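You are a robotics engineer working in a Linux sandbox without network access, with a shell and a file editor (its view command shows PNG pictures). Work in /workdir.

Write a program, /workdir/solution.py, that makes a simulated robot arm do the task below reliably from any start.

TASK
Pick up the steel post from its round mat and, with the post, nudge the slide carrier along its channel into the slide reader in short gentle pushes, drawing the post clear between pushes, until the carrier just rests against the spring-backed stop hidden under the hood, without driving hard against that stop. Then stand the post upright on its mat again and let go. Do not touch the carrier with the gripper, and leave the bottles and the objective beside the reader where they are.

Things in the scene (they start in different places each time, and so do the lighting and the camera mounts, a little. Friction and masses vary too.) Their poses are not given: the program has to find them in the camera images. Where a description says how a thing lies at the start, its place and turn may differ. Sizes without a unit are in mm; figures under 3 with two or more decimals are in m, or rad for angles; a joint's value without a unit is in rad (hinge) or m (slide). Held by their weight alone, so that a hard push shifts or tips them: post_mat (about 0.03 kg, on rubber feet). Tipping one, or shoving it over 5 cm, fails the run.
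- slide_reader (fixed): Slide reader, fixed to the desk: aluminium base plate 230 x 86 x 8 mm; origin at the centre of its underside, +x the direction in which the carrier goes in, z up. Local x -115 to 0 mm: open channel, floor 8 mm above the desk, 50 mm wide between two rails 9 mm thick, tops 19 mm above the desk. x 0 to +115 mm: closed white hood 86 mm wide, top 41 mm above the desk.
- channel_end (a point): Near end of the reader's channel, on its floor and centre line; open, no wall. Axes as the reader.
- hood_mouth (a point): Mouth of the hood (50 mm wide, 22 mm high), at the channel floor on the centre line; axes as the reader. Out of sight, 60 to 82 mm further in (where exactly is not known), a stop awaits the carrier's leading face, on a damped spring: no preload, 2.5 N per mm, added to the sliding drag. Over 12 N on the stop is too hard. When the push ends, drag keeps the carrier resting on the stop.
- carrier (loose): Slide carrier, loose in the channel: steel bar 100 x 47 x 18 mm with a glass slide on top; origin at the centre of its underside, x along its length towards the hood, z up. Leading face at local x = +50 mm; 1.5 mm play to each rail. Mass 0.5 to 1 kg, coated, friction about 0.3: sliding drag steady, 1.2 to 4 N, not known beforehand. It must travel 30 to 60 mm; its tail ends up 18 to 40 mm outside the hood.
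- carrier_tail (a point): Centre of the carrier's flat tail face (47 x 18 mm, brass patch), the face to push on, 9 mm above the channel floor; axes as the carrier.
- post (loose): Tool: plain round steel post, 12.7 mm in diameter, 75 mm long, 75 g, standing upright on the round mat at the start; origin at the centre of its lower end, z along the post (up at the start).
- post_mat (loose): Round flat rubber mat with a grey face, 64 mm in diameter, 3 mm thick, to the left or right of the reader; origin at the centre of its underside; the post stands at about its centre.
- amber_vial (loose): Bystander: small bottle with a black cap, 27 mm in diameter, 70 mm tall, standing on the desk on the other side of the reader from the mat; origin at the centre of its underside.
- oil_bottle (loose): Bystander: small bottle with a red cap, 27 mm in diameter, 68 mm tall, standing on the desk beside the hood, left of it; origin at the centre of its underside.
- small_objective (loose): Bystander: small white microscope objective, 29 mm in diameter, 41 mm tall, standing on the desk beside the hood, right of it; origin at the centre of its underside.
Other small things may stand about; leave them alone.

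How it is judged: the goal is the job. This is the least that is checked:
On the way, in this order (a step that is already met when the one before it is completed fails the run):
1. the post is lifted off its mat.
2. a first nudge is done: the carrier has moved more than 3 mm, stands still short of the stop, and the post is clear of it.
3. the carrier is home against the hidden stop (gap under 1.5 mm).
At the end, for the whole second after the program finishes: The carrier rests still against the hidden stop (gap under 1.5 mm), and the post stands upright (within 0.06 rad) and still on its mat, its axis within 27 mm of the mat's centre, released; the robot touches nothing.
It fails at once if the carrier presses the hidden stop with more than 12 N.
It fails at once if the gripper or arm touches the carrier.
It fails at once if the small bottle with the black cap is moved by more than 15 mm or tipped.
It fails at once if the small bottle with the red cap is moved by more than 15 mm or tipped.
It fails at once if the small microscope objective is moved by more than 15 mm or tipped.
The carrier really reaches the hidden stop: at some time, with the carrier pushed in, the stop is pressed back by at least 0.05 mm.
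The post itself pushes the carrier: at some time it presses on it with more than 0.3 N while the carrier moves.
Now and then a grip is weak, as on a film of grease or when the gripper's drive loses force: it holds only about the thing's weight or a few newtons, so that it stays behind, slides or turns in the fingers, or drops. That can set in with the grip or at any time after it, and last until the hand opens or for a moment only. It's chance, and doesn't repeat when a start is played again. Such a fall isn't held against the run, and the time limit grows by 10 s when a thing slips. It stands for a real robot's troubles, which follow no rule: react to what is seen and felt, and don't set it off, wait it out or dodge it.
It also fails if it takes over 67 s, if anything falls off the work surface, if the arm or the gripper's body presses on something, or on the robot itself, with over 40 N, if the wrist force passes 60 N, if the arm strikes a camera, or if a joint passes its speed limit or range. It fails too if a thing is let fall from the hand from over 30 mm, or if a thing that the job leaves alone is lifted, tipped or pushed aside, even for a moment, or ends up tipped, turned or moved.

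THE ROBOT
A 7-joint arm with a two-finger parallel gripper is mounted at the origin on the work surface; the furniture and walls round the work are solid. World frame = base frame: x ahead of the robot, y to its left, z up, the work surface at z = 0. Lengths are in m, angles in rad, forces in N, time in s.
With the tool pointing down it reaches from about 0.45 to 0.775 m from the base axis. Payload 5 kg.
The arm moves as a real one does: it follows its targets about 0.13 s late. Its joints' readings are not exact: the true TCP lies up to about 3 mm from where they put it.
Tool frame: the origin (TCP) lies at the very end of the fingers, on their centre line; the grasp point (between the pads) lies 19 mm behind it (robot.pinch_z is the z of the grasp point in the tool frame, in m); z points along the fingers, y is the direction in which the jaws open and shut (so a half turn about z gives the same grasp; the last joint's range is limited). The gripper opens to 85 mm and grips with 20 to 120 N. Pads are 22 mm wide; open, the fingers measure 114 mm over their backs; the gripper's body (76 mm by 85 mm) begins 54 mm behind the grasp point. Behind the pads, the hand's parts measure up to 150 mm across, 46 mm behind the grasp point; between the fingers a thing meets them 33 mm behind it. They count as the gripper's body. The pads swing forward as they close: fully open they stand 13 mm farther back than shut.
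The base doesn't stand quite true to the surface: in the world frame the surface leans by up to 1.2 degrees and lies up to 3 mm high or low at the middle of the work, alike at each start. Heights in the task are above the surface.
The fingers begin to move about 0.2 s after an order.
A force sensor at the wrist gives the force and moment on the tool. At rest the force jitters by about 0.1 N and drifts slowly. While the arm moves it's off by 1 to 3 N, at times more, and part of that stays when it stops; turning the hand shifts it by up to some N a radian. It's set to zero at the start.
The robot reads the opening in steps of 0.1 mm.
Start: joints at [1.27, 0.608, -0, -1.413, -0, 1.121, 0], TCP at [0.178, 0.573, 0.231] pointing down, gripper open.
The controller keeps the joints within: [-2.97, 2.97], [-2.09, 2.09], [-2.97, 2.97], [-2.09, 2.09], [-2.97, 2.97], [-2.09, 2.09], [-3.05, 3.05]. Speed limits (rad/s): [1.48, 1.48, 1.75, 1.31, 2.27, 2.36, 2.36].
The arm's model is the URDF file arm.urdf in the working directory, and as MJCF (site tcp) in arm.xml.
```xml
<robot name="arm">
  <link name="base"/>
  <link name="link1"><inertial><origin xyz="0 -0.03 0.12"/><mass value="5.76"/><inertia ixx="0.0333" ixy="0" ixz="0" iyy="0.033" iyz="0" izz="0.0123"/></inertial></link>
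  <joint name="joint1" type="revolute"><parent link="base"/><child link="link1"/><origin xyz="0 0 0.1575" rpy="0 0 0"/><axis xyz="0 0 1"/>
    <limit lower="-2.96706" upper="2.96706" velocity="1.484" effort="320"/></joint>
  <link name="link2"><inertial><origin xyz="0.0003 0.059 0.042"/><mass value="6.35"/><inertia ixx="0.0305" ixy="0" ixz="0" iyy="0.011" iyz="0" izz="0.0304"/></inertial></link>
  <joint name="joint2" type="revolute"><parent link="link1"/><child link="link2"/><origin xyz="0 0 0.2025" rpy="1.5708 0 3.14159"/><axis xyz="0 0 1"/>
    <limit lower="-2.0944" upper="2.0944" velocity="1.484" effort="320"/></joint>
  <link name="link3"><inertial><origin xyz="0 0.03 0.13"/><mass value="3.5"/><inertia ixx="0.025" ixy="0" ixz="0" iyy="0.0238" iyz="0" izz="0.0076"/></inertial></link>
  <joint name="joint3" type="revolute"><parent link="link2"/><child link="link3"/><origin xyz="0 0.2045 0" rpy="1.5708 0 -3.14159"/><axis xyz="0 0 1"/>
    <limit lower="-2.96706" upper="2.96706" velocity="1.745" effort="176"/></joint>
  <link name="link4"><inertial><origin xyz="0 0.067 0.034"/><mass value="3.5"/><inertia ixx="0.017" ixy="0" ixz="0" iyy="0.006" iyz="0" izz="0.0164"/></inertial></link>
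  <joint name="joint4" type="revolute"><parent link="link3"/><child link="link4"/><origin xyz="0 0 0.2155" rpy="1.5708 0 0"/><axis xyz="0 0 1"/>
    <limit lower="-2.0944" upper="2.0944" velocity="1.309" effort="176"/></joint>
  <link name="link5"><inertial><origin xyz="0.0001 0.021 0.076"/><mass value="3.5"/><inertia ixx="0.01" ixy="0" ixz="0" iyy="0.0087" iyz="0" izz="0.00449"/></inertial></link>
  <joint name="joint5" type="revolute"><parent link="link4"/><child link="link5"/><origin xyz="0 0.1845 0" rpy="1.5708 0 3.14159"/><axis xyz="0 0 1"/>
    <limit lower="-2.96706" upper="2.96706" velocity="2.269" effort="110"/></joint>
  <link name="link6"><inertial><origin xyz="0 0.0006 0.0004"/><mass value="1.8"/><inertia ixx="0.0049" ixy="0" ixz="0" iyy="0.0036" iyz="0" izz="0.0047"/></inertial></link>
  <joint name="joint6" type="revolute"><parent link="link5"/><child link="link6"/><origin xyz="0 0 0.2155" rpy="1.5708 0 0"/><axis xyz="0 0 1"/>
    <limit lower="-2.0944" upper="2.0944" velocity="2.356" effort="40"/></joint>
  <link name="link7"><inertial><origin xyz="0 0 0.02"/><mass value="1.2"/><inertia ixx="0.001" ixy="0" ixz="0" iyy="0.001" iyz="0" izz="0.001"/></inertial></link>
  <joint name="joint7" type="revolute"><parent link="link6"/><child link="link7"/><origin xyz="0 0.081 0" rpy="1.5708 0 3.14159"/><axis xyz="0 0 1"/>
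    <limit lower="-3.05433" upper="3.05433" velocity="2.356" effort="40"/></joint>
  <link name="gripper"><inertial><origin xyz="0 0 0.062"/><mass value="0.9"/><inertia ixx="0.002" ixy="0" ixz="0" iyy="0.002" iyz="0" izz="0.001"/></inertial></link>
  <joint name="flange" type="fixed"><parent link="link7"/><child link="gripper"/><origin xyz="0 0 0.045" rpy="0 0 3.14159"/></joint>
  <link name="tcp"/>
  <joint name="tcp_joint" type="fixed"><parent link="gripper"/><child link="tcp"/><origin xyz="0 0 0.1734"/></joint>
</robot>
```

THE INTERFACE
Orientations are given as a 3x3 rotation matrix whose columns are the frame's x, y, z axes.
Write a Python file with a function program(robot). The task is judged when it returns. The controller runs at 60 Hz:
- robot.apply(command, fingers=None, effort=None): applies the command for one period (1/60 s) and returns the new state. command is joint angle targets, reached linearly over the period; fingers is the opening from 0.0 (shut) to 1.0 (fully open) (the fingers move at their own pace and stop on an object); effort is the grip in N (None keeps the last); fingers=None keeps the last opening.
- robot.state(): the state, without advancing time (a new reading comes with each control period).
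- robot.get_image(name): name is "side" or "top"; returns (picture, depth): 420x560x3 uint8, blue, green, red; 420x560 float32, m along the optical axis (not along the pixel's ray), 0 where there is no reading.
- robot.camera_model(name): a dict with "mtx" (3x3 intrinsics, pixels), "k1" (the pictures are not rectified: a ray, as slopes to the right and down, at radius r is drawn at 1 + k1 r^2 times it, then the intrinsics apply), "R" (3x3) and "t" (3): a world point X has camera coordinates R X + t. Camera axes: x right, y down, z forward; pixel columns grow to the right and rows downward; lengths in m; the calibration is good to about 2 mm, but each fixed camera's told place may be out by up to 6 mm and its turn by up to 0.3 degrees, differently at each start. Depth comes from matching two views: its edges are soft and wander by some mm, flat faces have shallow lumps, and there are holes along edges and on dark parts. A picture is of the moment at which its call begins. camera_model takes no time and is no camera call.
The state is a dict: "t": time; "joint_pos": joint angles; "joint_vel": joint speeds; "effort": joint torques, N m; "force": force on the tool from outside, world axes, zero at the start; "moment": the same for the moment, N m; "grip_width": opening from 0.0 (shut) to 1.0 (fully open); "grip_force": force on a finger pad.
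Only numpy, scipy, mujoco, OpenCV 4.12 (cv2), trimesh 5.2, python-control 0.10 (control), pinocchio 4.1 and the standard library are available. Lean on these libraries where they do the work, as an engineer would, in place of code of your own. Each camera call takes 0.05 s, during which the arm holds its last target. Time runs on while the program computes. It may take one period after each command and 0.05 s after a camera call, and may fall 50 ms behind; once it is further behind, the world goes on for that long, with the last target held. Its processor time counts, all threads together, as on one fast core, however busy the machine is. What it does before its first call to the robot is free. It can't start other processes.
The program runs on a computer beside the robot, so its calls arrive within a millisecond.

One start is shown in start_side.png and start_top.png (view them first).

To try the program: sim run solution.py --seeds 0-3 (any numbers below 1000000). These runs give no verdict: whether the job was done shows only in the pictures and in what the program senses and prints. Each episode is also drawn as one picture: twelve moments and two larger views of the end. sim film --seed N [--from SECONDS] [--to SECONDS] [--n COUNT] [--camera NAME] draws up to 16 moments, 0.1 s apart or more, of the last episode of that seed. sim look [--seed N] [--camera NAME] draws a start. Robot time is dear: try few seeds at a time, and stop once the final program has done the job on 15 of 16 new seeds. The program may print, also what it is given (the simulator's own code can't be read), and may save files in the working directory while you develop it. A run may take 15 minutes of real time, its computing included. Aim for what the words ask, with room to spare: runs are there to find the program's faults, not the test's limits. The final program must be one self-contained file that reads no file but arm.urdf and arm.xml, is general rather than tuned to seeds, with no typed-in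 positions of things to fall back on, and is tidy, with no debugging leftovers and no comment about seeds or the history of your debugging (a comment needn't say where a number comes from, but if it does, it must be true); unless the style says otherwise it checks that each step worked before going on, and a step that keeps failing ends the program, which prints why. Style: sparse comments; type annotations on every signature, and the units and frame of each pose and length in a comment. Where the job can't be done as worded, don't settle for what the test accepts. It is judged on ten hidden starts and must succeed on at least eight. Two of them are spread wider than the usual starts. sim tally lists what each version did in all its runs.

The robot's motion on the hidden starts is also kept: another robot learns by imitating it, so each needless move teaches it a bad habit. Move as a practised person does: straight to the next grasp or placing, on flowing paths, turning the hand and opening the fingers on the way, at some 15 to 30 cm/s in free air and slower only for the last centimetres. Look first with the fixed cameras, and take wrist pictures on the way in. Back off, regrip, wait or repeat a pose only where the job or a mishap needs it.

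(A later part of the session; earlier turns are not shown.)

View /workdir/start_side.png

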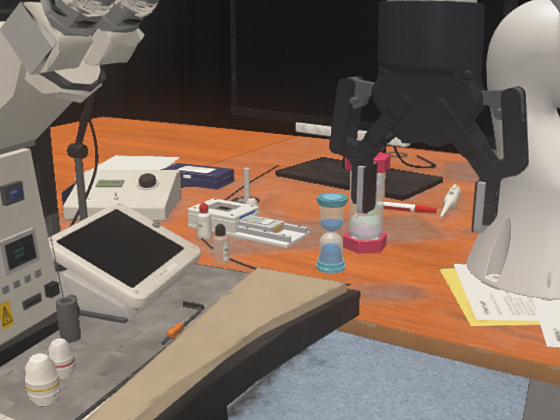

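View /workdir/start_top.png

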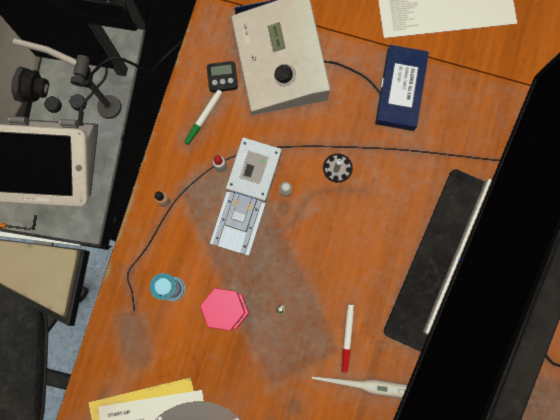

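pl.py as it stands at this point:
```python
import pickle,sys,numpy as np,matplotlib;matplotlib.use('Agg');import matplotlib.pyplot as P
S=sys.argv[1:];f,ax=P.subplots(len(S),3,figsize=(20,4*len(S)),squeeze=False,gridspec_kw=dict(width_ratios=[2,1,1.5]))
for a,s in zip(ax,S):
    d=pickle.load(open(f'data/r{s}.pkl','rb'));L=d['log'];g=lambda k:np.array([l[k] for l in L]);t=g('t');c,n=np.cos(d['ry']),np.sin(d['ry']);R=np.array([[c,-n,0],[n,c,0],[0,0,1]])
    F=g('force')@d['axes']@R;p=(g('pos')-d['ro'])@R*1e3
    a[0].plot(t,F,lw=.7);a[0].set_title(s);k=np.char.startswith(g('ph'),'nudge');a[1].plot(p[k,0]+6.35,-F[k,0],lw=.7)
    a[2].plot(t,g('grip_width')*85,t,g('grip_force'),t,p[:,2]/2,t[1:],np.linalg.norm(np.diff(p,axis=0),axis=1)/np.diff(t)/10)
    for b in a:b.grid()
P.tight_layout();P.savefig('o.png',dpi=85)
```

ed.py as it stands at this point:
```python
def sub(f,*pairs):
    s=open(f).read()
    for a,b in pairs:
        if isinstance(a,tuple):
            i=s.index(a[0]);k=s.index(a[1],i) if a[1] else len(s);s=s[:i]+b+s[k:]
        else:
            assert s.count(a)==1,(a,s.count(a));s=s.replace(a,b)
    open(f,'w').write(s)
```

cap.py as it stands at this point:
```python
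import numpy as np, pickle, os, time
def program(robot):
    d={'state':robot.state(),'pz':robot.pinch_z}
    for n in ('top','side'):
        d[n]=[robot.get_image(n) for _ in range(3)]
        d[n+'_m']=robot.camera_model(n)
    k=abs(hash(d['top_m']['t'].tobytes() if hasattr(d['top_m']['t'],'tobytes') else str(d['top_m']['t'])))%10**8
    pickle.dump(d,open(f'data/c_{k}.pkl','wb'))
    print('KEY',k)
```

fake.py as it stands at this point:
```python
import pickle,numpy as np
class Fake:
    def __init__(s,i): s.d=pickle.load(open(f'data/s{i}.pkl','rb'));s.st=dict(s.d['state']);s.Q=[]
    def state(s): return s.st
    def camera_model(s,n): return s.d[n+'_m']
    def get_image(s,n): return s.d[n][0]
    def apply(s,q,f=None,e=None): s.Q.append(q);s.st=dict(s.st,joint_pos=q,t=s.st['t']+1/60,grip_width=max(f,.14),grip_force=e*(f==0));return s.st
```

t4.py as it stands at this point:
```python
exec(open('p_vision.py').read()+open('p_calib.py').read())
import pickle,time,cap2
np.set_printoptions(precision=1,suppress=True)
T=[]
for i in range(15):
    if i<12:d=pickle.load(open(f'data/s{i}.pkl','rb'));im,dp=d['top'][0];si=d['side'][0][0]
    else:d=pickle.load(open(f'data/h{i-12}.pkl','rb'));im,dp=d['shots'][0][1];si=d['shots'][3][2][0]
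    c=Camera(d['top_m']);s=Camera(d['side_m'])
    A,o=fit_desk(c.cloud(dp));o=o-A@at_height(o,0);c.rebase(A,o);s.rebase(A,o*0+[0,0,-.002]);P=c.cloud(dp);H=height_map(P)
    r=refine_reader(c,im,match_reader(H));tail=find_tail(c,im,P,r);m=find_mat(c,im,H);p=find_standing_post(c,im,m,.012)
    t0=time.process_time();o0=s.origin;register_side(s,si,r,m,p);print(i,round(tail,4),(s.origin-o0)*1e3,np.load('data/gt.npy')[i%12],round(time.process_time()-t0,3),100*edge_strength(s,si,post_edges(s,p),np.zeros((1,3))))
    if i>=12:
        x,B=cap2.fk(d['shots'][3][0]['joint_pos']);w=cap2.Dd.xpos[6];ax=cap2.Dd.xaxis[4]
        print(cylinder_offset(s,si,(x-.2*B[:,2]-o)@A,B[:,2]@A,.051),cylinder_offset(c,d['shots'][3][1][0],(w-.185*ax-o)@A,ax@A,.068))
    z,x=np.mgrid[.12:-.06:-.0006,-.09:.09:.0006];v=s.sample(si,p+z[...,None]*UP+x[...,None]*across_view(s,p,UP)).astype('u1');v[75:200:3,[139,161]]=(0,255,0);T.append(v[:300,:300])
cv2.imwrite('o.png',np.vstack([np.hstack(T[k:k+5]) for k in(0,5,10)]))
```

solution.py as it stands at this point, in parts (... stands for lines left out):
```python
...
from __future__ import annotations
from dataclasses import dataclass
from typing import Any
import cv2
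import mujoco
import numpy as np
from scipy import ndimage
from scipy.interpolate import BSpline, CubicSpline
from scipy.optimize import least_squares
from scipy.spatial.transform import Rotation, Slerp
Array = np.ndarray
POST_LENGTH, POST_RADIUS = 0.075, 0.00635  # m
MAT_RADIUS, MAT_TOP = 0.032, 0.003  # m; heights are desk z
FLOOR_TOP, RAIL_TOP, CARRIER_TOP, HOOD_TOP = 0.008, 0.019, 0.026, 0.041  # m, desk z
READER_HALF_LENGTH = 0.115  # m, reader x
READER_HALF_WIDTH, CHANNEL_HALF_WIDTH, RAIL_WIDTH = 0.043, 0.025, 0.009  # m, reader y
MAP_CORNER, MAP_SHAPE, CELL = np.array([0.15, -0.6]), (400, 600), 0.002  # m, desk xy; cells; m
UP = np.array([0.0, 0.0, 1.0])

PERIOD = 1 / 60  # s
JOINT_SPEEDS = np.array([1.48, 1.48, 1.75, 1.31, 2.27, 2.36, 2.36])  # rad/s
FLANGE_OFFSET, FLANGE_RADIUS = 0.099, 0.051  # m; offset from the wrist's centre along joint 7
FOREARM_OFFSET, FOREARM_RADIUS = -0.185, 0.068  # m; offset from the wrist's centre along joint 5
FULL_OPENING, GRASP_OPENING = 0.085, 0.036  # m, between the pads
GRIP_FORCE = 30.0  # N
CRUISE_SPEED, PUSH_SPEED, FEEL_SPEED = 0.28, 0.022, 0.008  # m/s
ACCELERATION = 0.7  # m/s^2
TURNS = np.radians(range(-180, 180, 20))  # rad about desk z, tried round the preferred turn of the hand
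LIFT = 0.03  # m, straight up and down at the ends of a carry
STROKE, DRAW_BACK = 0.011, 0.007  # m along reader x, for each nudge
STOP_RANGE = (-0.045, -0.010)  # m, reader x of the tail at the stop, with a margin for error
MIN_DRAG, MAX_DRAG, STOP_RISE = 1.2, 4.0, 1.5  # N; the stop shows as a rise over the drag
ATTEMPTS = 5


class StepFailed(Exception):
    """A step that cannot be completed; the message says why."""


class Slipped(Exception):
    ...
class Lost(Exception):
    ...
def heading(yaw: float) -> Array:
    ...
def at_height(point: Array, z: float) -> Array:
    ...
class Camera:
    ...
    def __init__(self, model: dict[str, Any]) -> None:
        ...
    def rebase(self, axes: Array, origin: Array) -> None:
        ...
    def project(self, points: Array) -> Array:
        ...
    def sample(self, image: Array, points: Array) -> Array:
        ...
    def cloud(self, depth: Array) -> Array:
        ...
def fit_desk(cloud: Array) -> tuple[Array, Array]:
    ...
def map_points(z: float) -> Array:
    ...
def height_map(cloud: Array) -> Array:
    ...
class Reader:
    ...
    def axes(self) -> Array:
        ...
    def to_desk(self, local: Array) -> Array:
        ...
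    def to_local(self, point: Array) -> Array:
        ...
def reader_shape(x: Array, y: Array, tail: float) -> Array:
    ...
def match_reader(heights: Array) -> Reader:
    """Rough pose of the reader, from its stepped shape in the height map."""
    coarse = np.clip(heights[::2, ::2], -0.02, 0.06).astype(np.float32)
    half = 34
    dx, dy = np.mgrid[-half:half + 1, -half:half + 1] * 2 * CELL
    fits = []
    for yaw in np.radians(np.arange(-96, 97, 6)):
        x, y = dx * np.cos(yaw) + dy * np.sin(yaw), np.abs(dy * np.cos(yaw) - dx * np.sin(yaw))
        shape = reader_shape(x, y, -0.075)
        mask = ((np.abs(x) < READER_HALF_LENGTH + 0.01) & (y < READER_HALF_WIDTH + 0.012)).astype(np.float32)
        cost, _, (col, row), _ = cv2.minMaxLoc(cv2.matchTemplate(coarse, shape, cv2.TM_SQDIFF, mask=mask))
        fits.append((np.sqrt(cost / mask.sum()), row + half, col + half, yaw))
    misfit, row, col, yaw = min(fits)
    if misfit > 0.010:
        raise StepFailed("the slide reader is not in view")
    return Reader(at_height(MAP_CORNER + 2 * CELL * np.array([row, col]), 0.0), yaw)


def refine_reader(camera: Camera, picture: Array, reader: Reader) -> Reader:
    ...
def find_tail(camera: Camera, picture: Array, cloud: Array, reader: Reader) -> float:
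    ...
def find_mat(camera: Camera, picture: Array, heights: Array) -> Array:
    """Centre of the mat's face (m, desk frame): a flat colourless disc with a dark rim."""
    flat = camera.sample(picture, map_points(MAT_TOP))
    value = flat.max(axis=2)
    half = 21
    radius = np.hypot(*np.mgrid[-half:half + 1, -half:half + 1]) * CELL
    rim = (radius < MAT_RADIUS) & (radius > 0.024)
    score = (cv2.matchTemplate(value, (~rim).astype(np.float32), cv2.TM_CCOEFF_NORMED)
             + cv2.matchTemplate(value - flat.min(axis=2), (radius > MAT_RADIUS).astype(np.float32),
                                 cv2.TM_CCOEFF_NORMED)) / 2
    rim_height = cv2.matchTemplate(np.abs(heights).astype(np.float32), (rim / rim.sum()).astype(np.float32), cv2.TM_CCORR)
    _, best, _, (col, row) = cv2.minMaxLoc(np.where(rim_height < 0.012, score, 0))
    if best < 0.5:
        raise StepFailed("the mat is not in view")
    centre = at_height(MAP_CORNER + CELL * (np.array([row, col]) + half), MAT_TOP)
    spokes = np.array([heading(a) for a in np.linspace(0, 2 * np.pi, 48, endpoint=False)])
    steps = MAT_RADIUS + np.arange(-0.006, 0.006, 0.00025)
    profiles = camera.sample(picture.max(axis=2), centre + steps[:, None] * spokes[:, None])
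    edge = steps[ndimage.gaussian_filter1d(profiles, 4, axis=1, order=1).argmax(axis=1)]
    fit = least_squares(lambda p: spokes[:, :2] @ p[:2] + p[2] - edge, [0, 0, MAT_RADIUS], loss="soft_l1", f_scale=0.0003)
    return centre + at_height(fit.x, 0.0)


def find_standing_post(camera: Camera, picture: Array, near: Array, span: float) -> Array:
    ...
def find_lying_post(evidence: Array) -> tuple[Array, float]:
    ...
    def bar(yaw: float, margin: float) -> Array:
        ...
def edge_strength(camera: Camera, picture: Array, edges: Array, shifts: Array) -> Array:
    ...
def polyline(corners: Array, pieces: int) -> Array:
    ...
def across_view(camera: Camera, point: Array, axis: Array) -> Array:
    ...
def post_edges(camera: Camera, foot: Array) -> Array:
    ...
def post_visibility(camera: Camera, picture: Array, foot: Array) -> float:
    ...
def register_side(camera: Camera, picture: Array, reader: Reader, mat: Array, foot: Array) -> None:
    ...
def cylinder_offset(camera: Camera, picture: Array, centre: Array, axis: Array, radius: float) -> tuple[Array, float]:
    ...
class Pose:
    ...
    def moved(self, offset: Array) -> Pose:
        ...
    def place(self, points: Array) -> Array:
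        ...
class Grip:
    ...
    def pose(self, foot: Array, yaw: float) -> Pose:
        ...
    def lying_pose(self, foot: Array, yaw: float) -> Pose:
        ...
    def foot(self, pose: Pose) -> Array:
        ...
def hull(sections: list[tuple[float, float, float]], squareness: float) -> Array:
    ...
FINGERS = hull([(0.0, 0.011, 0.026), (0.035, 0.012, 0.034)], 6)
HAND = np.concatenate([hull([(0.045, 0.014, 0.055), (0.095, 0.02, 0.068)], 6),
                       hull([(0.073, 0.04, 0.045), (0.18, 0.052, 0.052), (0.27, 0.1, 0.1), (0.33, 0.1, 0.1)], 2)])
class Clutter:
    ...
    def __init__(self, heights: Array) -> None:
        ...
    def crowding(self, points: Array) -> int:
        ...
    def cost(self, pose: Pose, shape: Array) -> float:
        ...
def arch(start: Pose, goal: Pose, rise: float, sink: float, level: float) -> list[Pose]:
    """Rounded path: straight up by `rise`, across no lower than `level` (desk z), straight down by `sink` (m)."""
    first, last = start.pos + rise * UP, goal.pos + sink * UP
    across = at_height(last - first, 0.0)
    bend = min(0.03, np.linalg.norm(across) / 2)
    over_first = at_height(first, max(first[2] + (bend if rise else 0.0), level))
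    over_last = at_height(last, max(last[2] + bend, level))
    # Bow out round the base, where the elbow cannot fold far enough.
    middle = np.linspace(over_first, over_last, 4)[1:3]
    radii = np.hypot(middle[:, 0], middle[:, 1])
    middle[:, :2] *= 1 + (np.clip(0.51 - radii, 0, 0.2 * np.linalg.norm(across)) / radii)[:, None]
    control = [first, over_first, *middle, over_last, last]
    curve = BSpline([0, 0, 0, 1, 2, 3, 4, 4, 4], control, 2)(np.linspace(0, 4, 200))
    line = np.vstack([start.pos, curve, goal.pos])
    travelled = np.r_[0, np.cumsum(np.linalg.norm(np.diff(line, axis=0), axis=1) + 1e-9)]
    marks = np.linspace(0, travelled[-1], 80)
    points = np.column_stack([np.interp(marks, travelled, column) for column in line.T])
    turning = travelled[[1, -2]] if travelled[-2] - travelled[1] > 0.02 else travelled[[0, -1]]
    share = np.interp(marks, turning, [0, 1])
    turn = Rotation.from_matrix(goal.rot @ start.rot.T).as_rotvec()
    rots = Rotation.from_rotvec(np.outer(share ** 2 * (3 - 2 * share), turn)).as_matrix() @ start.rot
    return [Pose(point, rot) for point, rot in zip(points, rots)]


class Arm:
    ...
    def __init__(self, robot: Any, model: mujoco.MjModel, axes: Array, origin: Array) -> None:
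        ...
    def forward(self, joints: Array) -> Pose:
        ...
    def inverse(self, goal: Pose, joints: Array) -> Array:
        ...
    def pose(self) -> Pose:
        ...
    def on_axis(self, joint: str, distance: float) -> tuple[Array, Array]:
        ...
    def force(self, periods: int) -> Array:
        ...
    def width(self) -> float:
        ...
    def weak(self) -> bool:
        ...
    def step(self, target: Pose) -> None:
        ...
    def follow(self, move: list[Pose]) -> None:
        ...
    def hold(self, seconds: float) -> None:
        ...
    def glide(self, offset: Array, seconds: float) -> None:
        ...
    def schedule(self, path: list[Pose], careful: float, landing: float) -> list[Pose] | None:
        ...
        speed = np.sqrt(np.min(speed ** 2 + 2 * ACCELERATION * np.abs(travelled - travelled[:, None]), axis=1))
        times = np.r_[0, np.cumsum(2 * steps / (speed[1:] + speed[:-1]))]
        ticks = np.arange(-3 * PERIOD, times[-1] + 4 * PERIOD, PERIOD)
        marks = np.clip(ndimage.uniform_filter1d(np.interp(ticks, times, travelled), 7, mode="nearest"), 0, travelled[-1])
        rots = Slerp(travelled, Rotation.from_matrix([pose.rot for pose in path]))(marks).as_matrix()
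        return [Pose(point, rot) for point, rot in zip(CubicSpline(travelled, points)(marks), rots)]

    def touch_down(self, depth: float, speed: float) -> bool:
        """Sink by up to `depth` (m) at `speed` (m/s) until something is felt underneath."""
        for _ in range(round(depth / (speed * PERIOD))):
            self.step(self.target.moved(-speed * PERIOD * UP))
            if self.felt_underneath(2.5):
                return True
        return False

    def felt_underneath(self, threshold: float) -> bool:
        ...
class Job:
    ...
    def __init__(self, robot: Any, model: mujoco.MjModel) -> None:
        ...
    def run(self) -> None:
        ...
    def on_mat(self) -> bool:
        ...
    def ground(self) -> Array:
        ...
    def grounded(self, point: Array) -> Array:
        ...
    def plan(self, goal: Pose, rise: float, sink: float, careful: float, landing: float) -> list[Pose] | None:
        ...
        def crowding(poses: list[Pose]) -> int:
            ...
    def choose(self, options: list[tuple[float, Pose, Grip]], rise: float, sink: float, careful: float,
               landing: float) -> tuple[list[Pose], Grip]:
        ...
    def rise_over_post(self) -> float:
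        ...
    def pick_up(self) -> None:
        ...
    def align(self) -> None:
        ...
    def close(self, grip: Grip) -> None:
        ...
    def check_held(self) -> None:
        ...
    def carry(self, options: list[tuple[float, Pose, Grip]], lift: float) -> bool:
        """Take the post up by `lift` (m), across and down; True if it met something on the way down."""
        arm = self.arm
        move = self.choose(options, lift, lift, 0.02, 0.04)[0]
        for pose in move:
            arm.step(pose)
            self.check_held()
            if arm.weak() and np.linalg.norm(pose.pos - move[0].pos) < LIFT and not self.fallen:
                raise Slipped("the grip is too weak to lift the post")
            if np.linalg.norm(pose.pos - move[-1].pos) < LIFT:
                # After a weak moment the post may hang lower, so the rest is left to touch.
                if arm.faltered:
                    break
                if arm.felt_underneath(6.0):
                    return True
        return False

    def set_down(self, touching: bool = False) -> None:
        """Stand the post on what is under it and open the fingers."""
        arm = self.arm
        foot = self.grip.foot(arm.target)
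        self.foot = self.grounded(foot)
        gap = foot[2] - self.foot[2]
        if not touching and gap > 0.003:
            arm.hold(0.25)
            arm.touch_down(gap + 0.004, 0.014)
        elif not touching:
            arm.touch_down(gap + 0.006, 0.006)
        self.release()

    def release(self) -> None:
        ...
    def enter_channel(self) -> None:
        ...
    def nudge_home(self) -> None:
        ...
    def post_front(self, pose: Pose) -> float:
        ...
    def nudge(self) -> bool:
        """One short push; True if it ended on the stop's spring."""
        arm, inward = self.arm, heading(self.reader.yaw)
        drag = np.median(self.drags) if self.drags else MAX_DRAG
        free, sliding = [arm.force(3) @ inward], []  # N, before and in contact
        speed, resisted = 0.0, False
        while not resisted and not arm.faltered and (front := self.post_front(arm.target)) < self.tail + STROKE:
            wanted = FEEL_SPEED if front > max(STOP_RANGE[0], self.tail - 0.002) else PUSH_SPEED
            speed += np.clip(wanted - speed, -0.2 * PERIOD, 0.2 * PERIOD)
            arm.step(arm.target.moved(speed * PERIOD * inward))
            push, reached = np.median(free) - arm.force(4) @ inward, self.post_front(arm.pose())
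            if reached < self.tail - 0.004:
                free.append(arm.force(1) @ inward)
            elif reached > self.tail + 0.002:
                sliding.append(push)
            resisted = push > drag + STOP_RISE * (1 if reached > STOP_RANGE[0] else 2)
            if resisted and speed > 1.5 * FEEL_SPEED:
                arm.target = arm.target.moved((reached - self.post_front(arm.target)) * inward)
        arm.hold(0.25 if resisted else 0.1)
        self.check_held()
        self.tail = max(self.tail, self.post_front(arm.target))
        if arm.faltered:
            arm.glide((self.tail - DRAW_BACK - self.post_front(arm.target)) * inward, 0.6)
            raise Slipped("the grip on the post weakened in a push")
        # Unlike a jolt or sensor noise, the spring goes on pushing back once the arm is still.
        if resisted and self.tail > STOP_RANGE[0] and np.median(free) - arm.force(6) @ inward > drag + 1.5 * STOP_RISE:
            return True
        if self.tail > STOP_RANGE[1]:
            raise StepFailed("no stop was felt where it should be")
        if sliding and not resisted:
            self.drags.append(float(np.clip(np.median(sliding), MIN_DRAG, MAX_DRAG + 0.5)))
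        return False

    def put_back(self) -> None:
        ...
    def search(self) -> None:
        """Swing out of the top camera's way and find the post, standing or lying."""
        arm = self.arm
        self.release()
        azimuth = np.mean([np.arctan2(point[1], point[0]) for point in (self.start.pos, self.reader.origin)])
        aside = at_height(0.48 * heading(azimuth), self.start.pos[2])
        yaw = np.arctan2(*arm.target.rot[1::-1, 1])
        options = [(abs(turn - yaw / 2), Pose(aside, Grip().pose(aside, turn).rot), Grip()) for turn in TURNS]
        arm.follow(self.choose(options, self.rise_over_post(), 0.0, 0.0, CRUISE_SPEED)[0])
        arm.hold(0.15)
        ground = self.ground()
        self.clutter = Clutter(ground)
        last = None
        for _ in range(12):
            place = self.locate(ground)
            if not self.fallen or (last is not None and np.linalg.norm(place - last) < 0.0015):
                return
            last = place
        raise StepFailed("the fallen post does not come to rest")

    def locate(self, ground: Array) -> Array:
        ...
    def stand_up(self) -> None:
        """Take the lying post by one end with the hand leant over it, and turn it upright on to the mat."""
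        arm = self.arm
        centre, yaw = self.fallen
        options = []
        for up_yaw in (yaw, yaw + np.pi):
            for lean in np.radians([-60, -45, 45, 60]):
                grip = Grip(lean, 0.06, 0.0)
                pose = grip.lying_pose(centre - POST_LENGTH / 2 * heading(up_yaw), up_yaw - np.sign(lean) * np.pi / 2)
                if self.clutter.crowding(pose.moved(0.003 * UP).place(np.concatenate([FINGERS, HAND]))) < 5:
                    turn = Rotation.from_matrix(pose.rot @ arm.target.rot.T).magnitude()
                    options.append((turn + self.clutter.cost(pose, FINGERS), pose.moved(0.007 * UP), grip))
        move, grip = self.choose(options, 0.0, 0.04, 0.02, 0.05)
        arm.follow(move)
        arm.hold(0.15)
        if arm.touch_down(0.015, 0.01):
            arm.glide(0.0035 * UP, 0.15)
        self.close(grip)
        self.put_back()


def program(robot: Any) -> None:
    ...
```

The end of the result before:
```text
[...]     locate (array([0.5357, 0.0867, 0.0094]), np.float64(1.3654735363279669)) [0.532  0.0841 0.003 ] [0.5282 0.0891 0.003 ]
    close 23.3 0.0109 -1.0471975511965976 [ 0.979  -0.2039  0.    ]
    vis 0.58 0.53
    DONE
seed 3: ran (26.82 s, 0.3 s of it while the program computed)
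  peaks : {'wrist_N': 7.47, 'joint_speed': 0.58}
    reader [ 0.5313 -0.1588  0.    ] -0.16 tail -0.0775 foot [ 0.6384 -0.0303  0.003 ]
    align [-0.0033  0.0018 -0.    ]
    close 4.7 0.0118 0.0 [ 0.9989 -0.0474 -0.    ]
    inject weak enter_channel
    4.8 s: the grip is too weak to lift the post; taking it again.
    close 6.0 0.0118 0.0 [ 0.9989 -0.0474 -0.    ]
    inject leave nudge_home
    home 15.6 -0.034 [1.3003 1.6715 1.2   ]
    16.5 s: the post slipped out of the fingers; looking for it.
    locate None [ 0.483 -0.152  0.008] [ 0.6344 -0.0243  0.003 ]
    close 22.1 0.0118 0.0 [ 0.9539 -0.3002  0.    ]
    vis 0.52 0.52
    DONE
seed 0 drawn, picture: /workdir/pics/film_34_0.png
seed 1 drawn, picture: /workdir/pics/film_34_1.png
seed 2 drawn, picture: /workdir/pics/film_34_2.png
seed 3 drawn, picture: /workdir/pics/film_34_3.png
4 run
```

```bash
cd /workdir; python3 pl.py 0 1 2 3
```

View /workdir/o.png

View /workdir/pics/film_34_0.png

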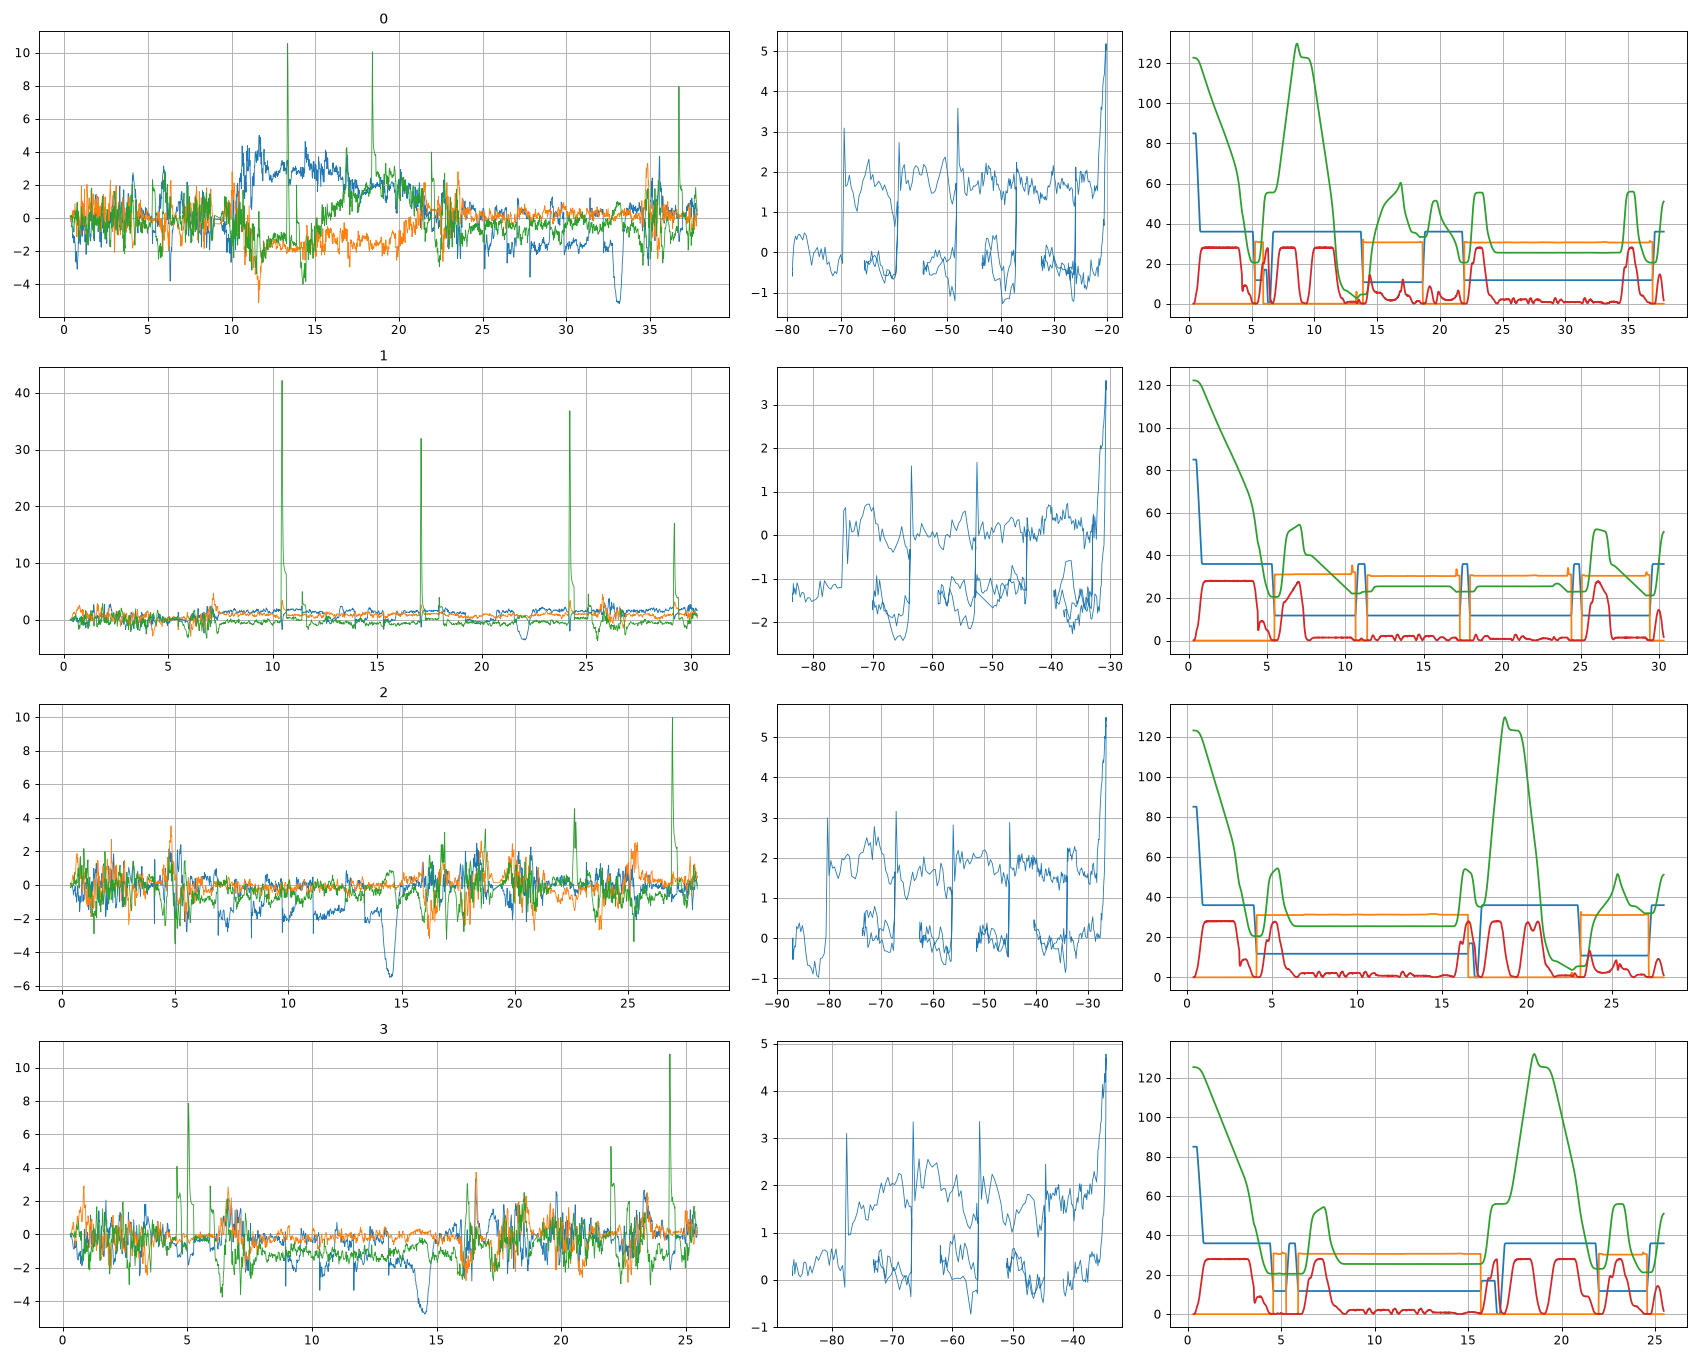

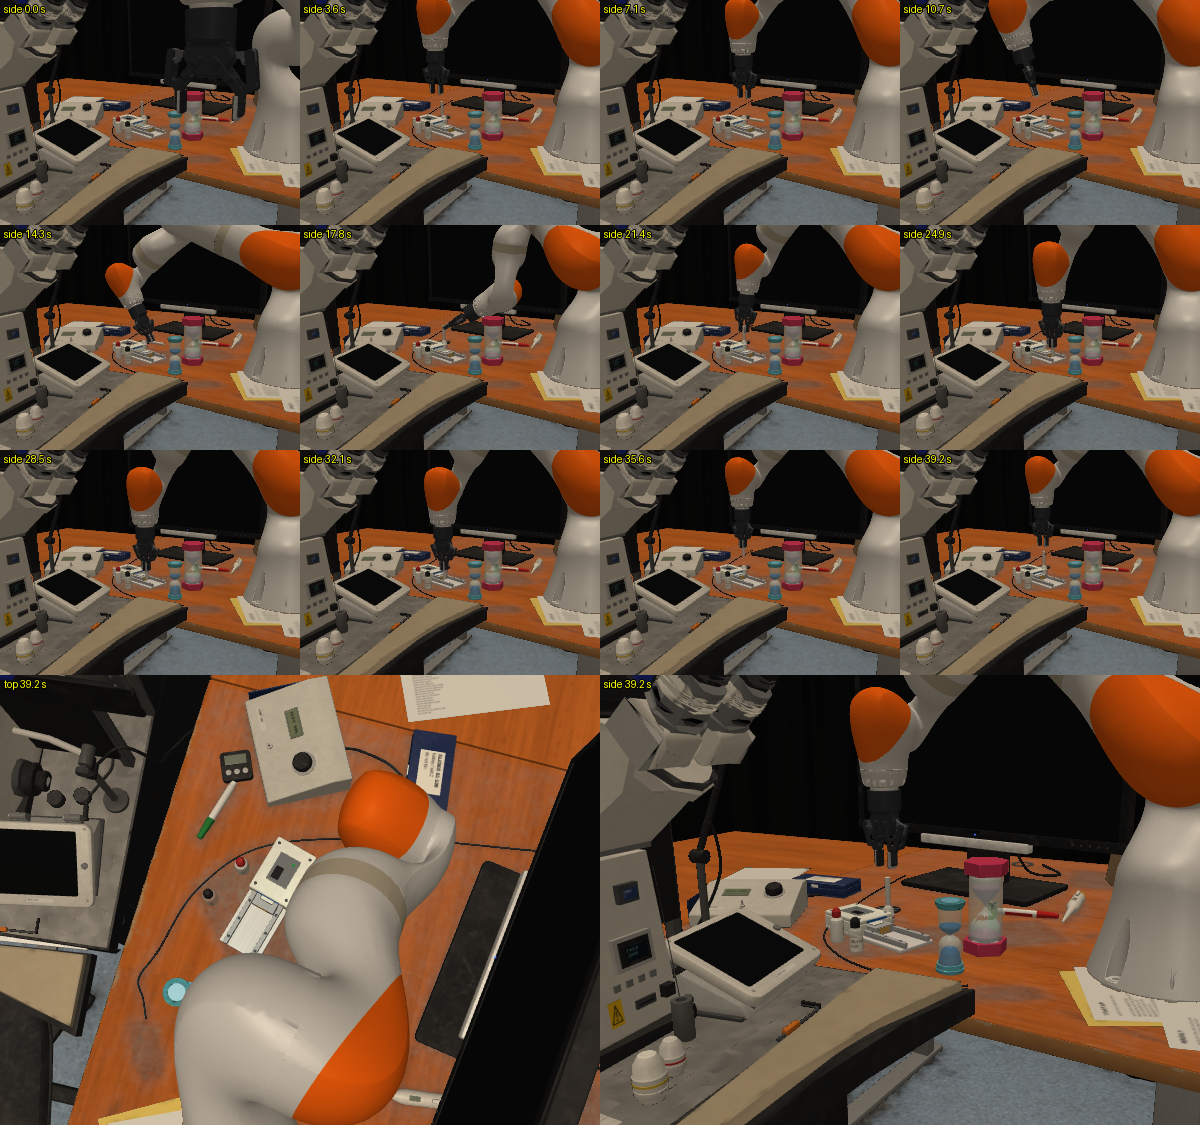

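```bash
cd /workdir; python3 - <<'E'
from ed import sub
sub('p_vision.py',('GRIP_FORCE = 30.0','GRIP_FORCE = 25.0'))
sub('p_motion.py',('max(last[2] + bend, level)','max(last[2] + (bend if sink else 0.0), level)'),
(('    def touch_down','            if self.felt_underneath(2.5)'),'''    def touch_down(self, depth: float) -> bool:
        """Sink slowly by up to `depth` (m) until something is felt underneath."""
        for _ in range(round(depth / (TOUCH_SPEED * PERIOD))):
            self.step(self.target.moved(-TOUCH_SPEED * PERIOD * UP))
            settled = abs(self.pose().pos[2] - self.target.pos[2]) < 0.003
'''),('self.felt_underneath(2.5)','self.felt_underneath(2.5 if settled else KNOCK)'))
sub('p_vision.py',('CRUISE_SPEED, PUSH_SPEED, FEEL_SPEED = 0.28, 0.022, 0.008','CRUISE_SPEED, PUSH_SPEED, FEEL_SPEED, TOUCH_SPEED = 0.28, 0.022, 0.008, 0.007'),
('ATTEMPTS = 5','KNOCK = 6.0  # N, a rise in force that stands out from the noise of a moving arm\nATTEMPTS = 6'))
sub('p_job.py',('''                if arm.faltered:
                    break
                if arm.felt_underneath(6.0):
                    return True
''','''                if arm.faltered and not arm.weak():
                    break
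'''),('''                # After a weak''','''                if arm.felt_underneath(KNOCK):
                    return True
                # After a weak'''),
(('        foot = self.grip.foot(arm.target)\n        self.foot = self.grounded(foot)','        self.release()'),'''        self.foot = self.grounded(self.grip.foot(arm.target))
        while (gap := self.grip.foot(arm.target)[2] - self.foot[2]) > 0.002 and arm.weak() and not touching:
            arm.step(arm.target.moved(-0.04 * PERIOD * UP))
            touching = arm.felt_underneath(KNOCK)
        if not touching:
            arm.touch_down(gap if arm.weak() else gap + 0.005)
'''),('arm.touch_down(0.015, 0.01)','arm.touch_down(0.015)'))
E
cat p_vision.py p_calib.py p_motion.py p_job.py > solution.py
sed -i 's/range(3)/range(1)/' cap.py; sim run cap.py --seeds 12-29 > o.txt; awk '/^seed/{s=$2;sub(":","",s)} /KEY/{print "mv data/c_"$2".pkl data/s"s".pkl"}' o.txt | sh
cat > t7.py <<'E'
s=open('solution.py').read().replace("    if best < 0.5:","    S.append(round(best,2));q=np.where(rim_height < 0.012, score, 0);q[row-15:row+15,col-15:col+15]=0;S.append(round(float(q.max()),2))\n    if best < 0.5:").replace("    if misfit >","    S.append(round(float(misfit),4))\n    if misfit >");S=[];exec(s)
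from fake import Fake
np.set_printoptions(precision=3,suppress=True)
M=mujoco.MjModel.from_xml_path('arm.xml');T=[]
def go(j,f):
    o=[]
    for fn in(j.pick_up,j.enter_channel,j.put_back):
        n=len(f.Q)
        try:fn()
        except StepFailed:return o+['FAIL']
        o.append((round(float(np.arctan2(*j.arm.target.rot[1::-1,1])),2),j.grip and j.grip.lean,round(float(max(j.arm.forward(q).pos[2] for q in f.Q[n:])),2)))
    return o
for i in range(12,30):
    f=Fake(i);S.clear();j=Job(f,M);j.aligned=True;r=j.reader;c=j.top;im=j.first_picture
    x,y=np.mgrid[.03:-.13:-.0005,.065:-.065:-.0005];v=c.sample(im,r.to_desk(np.dstack([x,y,x*0+.019]))).astype('u1')
    cv2.line(v,(0,int((.03-j.tail)/.0005)),(100,int((.03-j.tail)/.0005)),(0,0,255));cv2.line(v,(130,0),(130,520),(0,255,0))
    x,y=np.mgrid[.02:-.06:-.0004,.052:-.052:-.0004];w=c.sample(im,j.foot+np.dstack([x,y,x*0+.075])).astype('u1');cv2.circle(w,(130,50),16,(0,0,255));T.append(np.vstack([v,w]))
    print(i,S,r.origin[:2],round(r.yaw,2),j.mat[:2],go(j,f))
cv2.imwrite('o.png',np.vstack([np.hstack(T[k:k+6]) for k in(0,6,12)]))
for p in[(.45,-.39),(.52,-.42),(.6,-.46),(.7,-.3),(.38,-.3),(.62,.07),(.56,.12),(.45,.12),(.44,.04),(.68,.02)]:
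    f=Fake(10);j=Job(f,M);j.aligned=True;j.mat=j.foot=np.array([*p,.003]);j.heights=j.heights*(np.linalg.norm(map_points(0)-[.575,.085,0],axis=2)>.04);j.clutter=Clutter(j.ground());print(p,go(j,f))
E
OMP_NUM_THREADS=1 python3 t7.py
```

View /workdir/o.png

```text
12 [0.0074, 0.75, 0.48] [ 0.569 -0.107] 0.16 [ 0.448 -0.007] [(-0.01, 0.0, 0.25), (0.16, 0.0, 0.11), (0.16, None, 0.11)]
13 [0.0095, 0.84, 0.52] [ 0.61  -0.128] -0.14 [ 0.49  -0.308] [(-0.55, 0.0, 0.25), (-0.14, 0.0, 0.11), (-0.14, None, 0.11)]
14 [0.0075, 0.71, 0.48] [ 0.515 -0.271] 0.35 [ 0.588 -0.005] [(-0.01, 0.0, 0.25), (0.35, 0.0, 0.13), (0.35, None, 0.13)]
15 [0.0072, 0.83, 0.47] [ 0.543 -0.206] -0.79 [ 0.498 -0.382] [(-0.66, 0.0, 0.24), (-0.79, 0.0, 0.11), (-0.79, None, 0.11)]
16 [0.007, 0.69, 0.61] [ 0.506 -0.18 ] -0.06 [ 0.596 -0.001] [(0.0, 0.0, 0.25), (-0.06, 0.0, 0.11), (-0.06, None, 0.11)]
17 [0.0068, 0.84, 0.61] [ 0.59  -0.148] 0.01 [ 0.495 -0.331] [(-0.59, 0.0, 0.25), (0.01, 0.0, 0.11), (0.01, None, 0.11)]
18 [0.007, 0.74, 0.61] [ 0.509 -0.2  ] -0.15 [ 0.616 -0.366] [(-0.53, 0.0, 0.25), (-0.15, 0.0, 0.11), (-0.15, None, 0.11)]
19 [0.0074, 0.82, 0.62] [ 0.576 -0.074] -0.5 [ 0.568 -0.28 ] [(-0.45, 0.0, 0.25), (-0.5, 0.0, 0.11), (-0.5, None, 0.11)]
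20 [0.0067, 0.8, 0.57] [ 0.52  -0.151] -0.32 [ 0.588 -0.343] [(-0.53, 0.0, 0.25), (-0.32, 0.0, 0.11), (-0.32, None, 0.11)]
21 [0.0079, 0.76, 0.47] [ 0.532 -0.225] -0.3 [0.54  0.087] [(0.16, 0.0, 0.24), (-0.3, 0.0, 0.11), (-0.3, None, 0.11)]
22 [0.0077, 0.83, 0.61] [ 0.505 -0.144] 0.29 [ 0.581 -0.288] [(-0.46, 0.0, 0.25), (0.29, 0.0, 0.11), (0.29, None, 0.11)]
23 [0.0074, 0.83, 0.48] [ 0.581 -0.11 ] -0.47 [ 0.479 -0.36 ] [(-0.65, 0.0, 0.25), (-0.47, 0.0, 0.11), (-0.47, None, 0.11)]
24 [0.0073, 0.74, 0.6] [ 0.521 -0.201] -0.4 [0.44  0.015] [(0.04, 0.0, 0.25), (-0.4, 0.0, 0.11), (-0.4, None, 0.11)]
25 [0.0073, 0.85, 0.52] [ 0.532 -0.243] 0.17 [ 0.504 -0.36 ] [(-0.63, 0.0, 0.25), (0.17, 0.0, 0.11), (0.17, None, 0.11)]
26 [0.0081, 0.69, 0.55] [ 0.573 -0.161] 0.49 [0.578 0.013] [(0.03, 0.0, 0.24), (0.49, 0.0, 0.11), (0.49, None, 0.11)]
27 [0.0072, 0.83, 0.6] [ 0.572 -0.14 ] -0.21 [ 0.425 -0.291] [(-0.59, 0.0, 0.25), (-0.21, 0.0, 0.11), (-0.21, None, 0.11)]
28 [0.0082, 0.83, 0.48] [ 0.601 -0.122] -0.28 [ 0.538 -0.255] [(-0.44, 0.0, 0.25), (-0.28, 0.0, 0.11), (-0.28, None, 0.11)]
29 [0.007, 0.84, 0.48] [ 0.561 -0.123] 0.19 [ 0.45  -0.364] [(-0.68, 0.0, 0.25), (0.19, 0.0, 0.11), (0.19, None, 0.11)]
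(0.45, -0.39) [(-0.71, -0.15, 0.24), (-0.33, -0.15, 0.11), (-0.33, None, 0.11)]
(0.52, -0.42) [(-0.68, -0.15, 0.24), (-0.33, -0.15, 0.11), (-0.33, None, 0.11)]
(0.6, -0.46) [(-0.65, -0.15, 0.24), (-0.33, -0.15, 0.11), (-0.33, None, 0.11)]
(0.7, -0.3) [(-0.4, 0.0, 0.24), (-0.33, 0.0, 0.11), (-0.33, None, 0.11)]
(0.38, -0.3) [(-0.67, 0.0, 0.24), (-0.33, 0.0, 0.11), (-0.33, None, 0.11)]
(0.62, 0.07) [(0.11, 0.15, 0.24), (-0.33, 0.15, 0.15), (-0.33, None, 0.15)]
(0.56, 0.12) [(-0.14, 0.15, 0.24), (-0.33, 0.15, 0.11), (-0.33, None, 0.11)]
(0.45, 0.12) [(0.26, 0.0, 0.24), (-0.33, 0.0, 0.11), (-0.33, None, 0.11)]
(0.44, 0.04) [(0.09, 0.0, 0.24), (-0.33, 0.0, 0.11), (-0.33, None, 0.11)]
(0.68, 0.02) [(-0.32, 0.15, 0.24), (-0.33, 0.15, 0.11), (-0.33, None, 0.11)]
```

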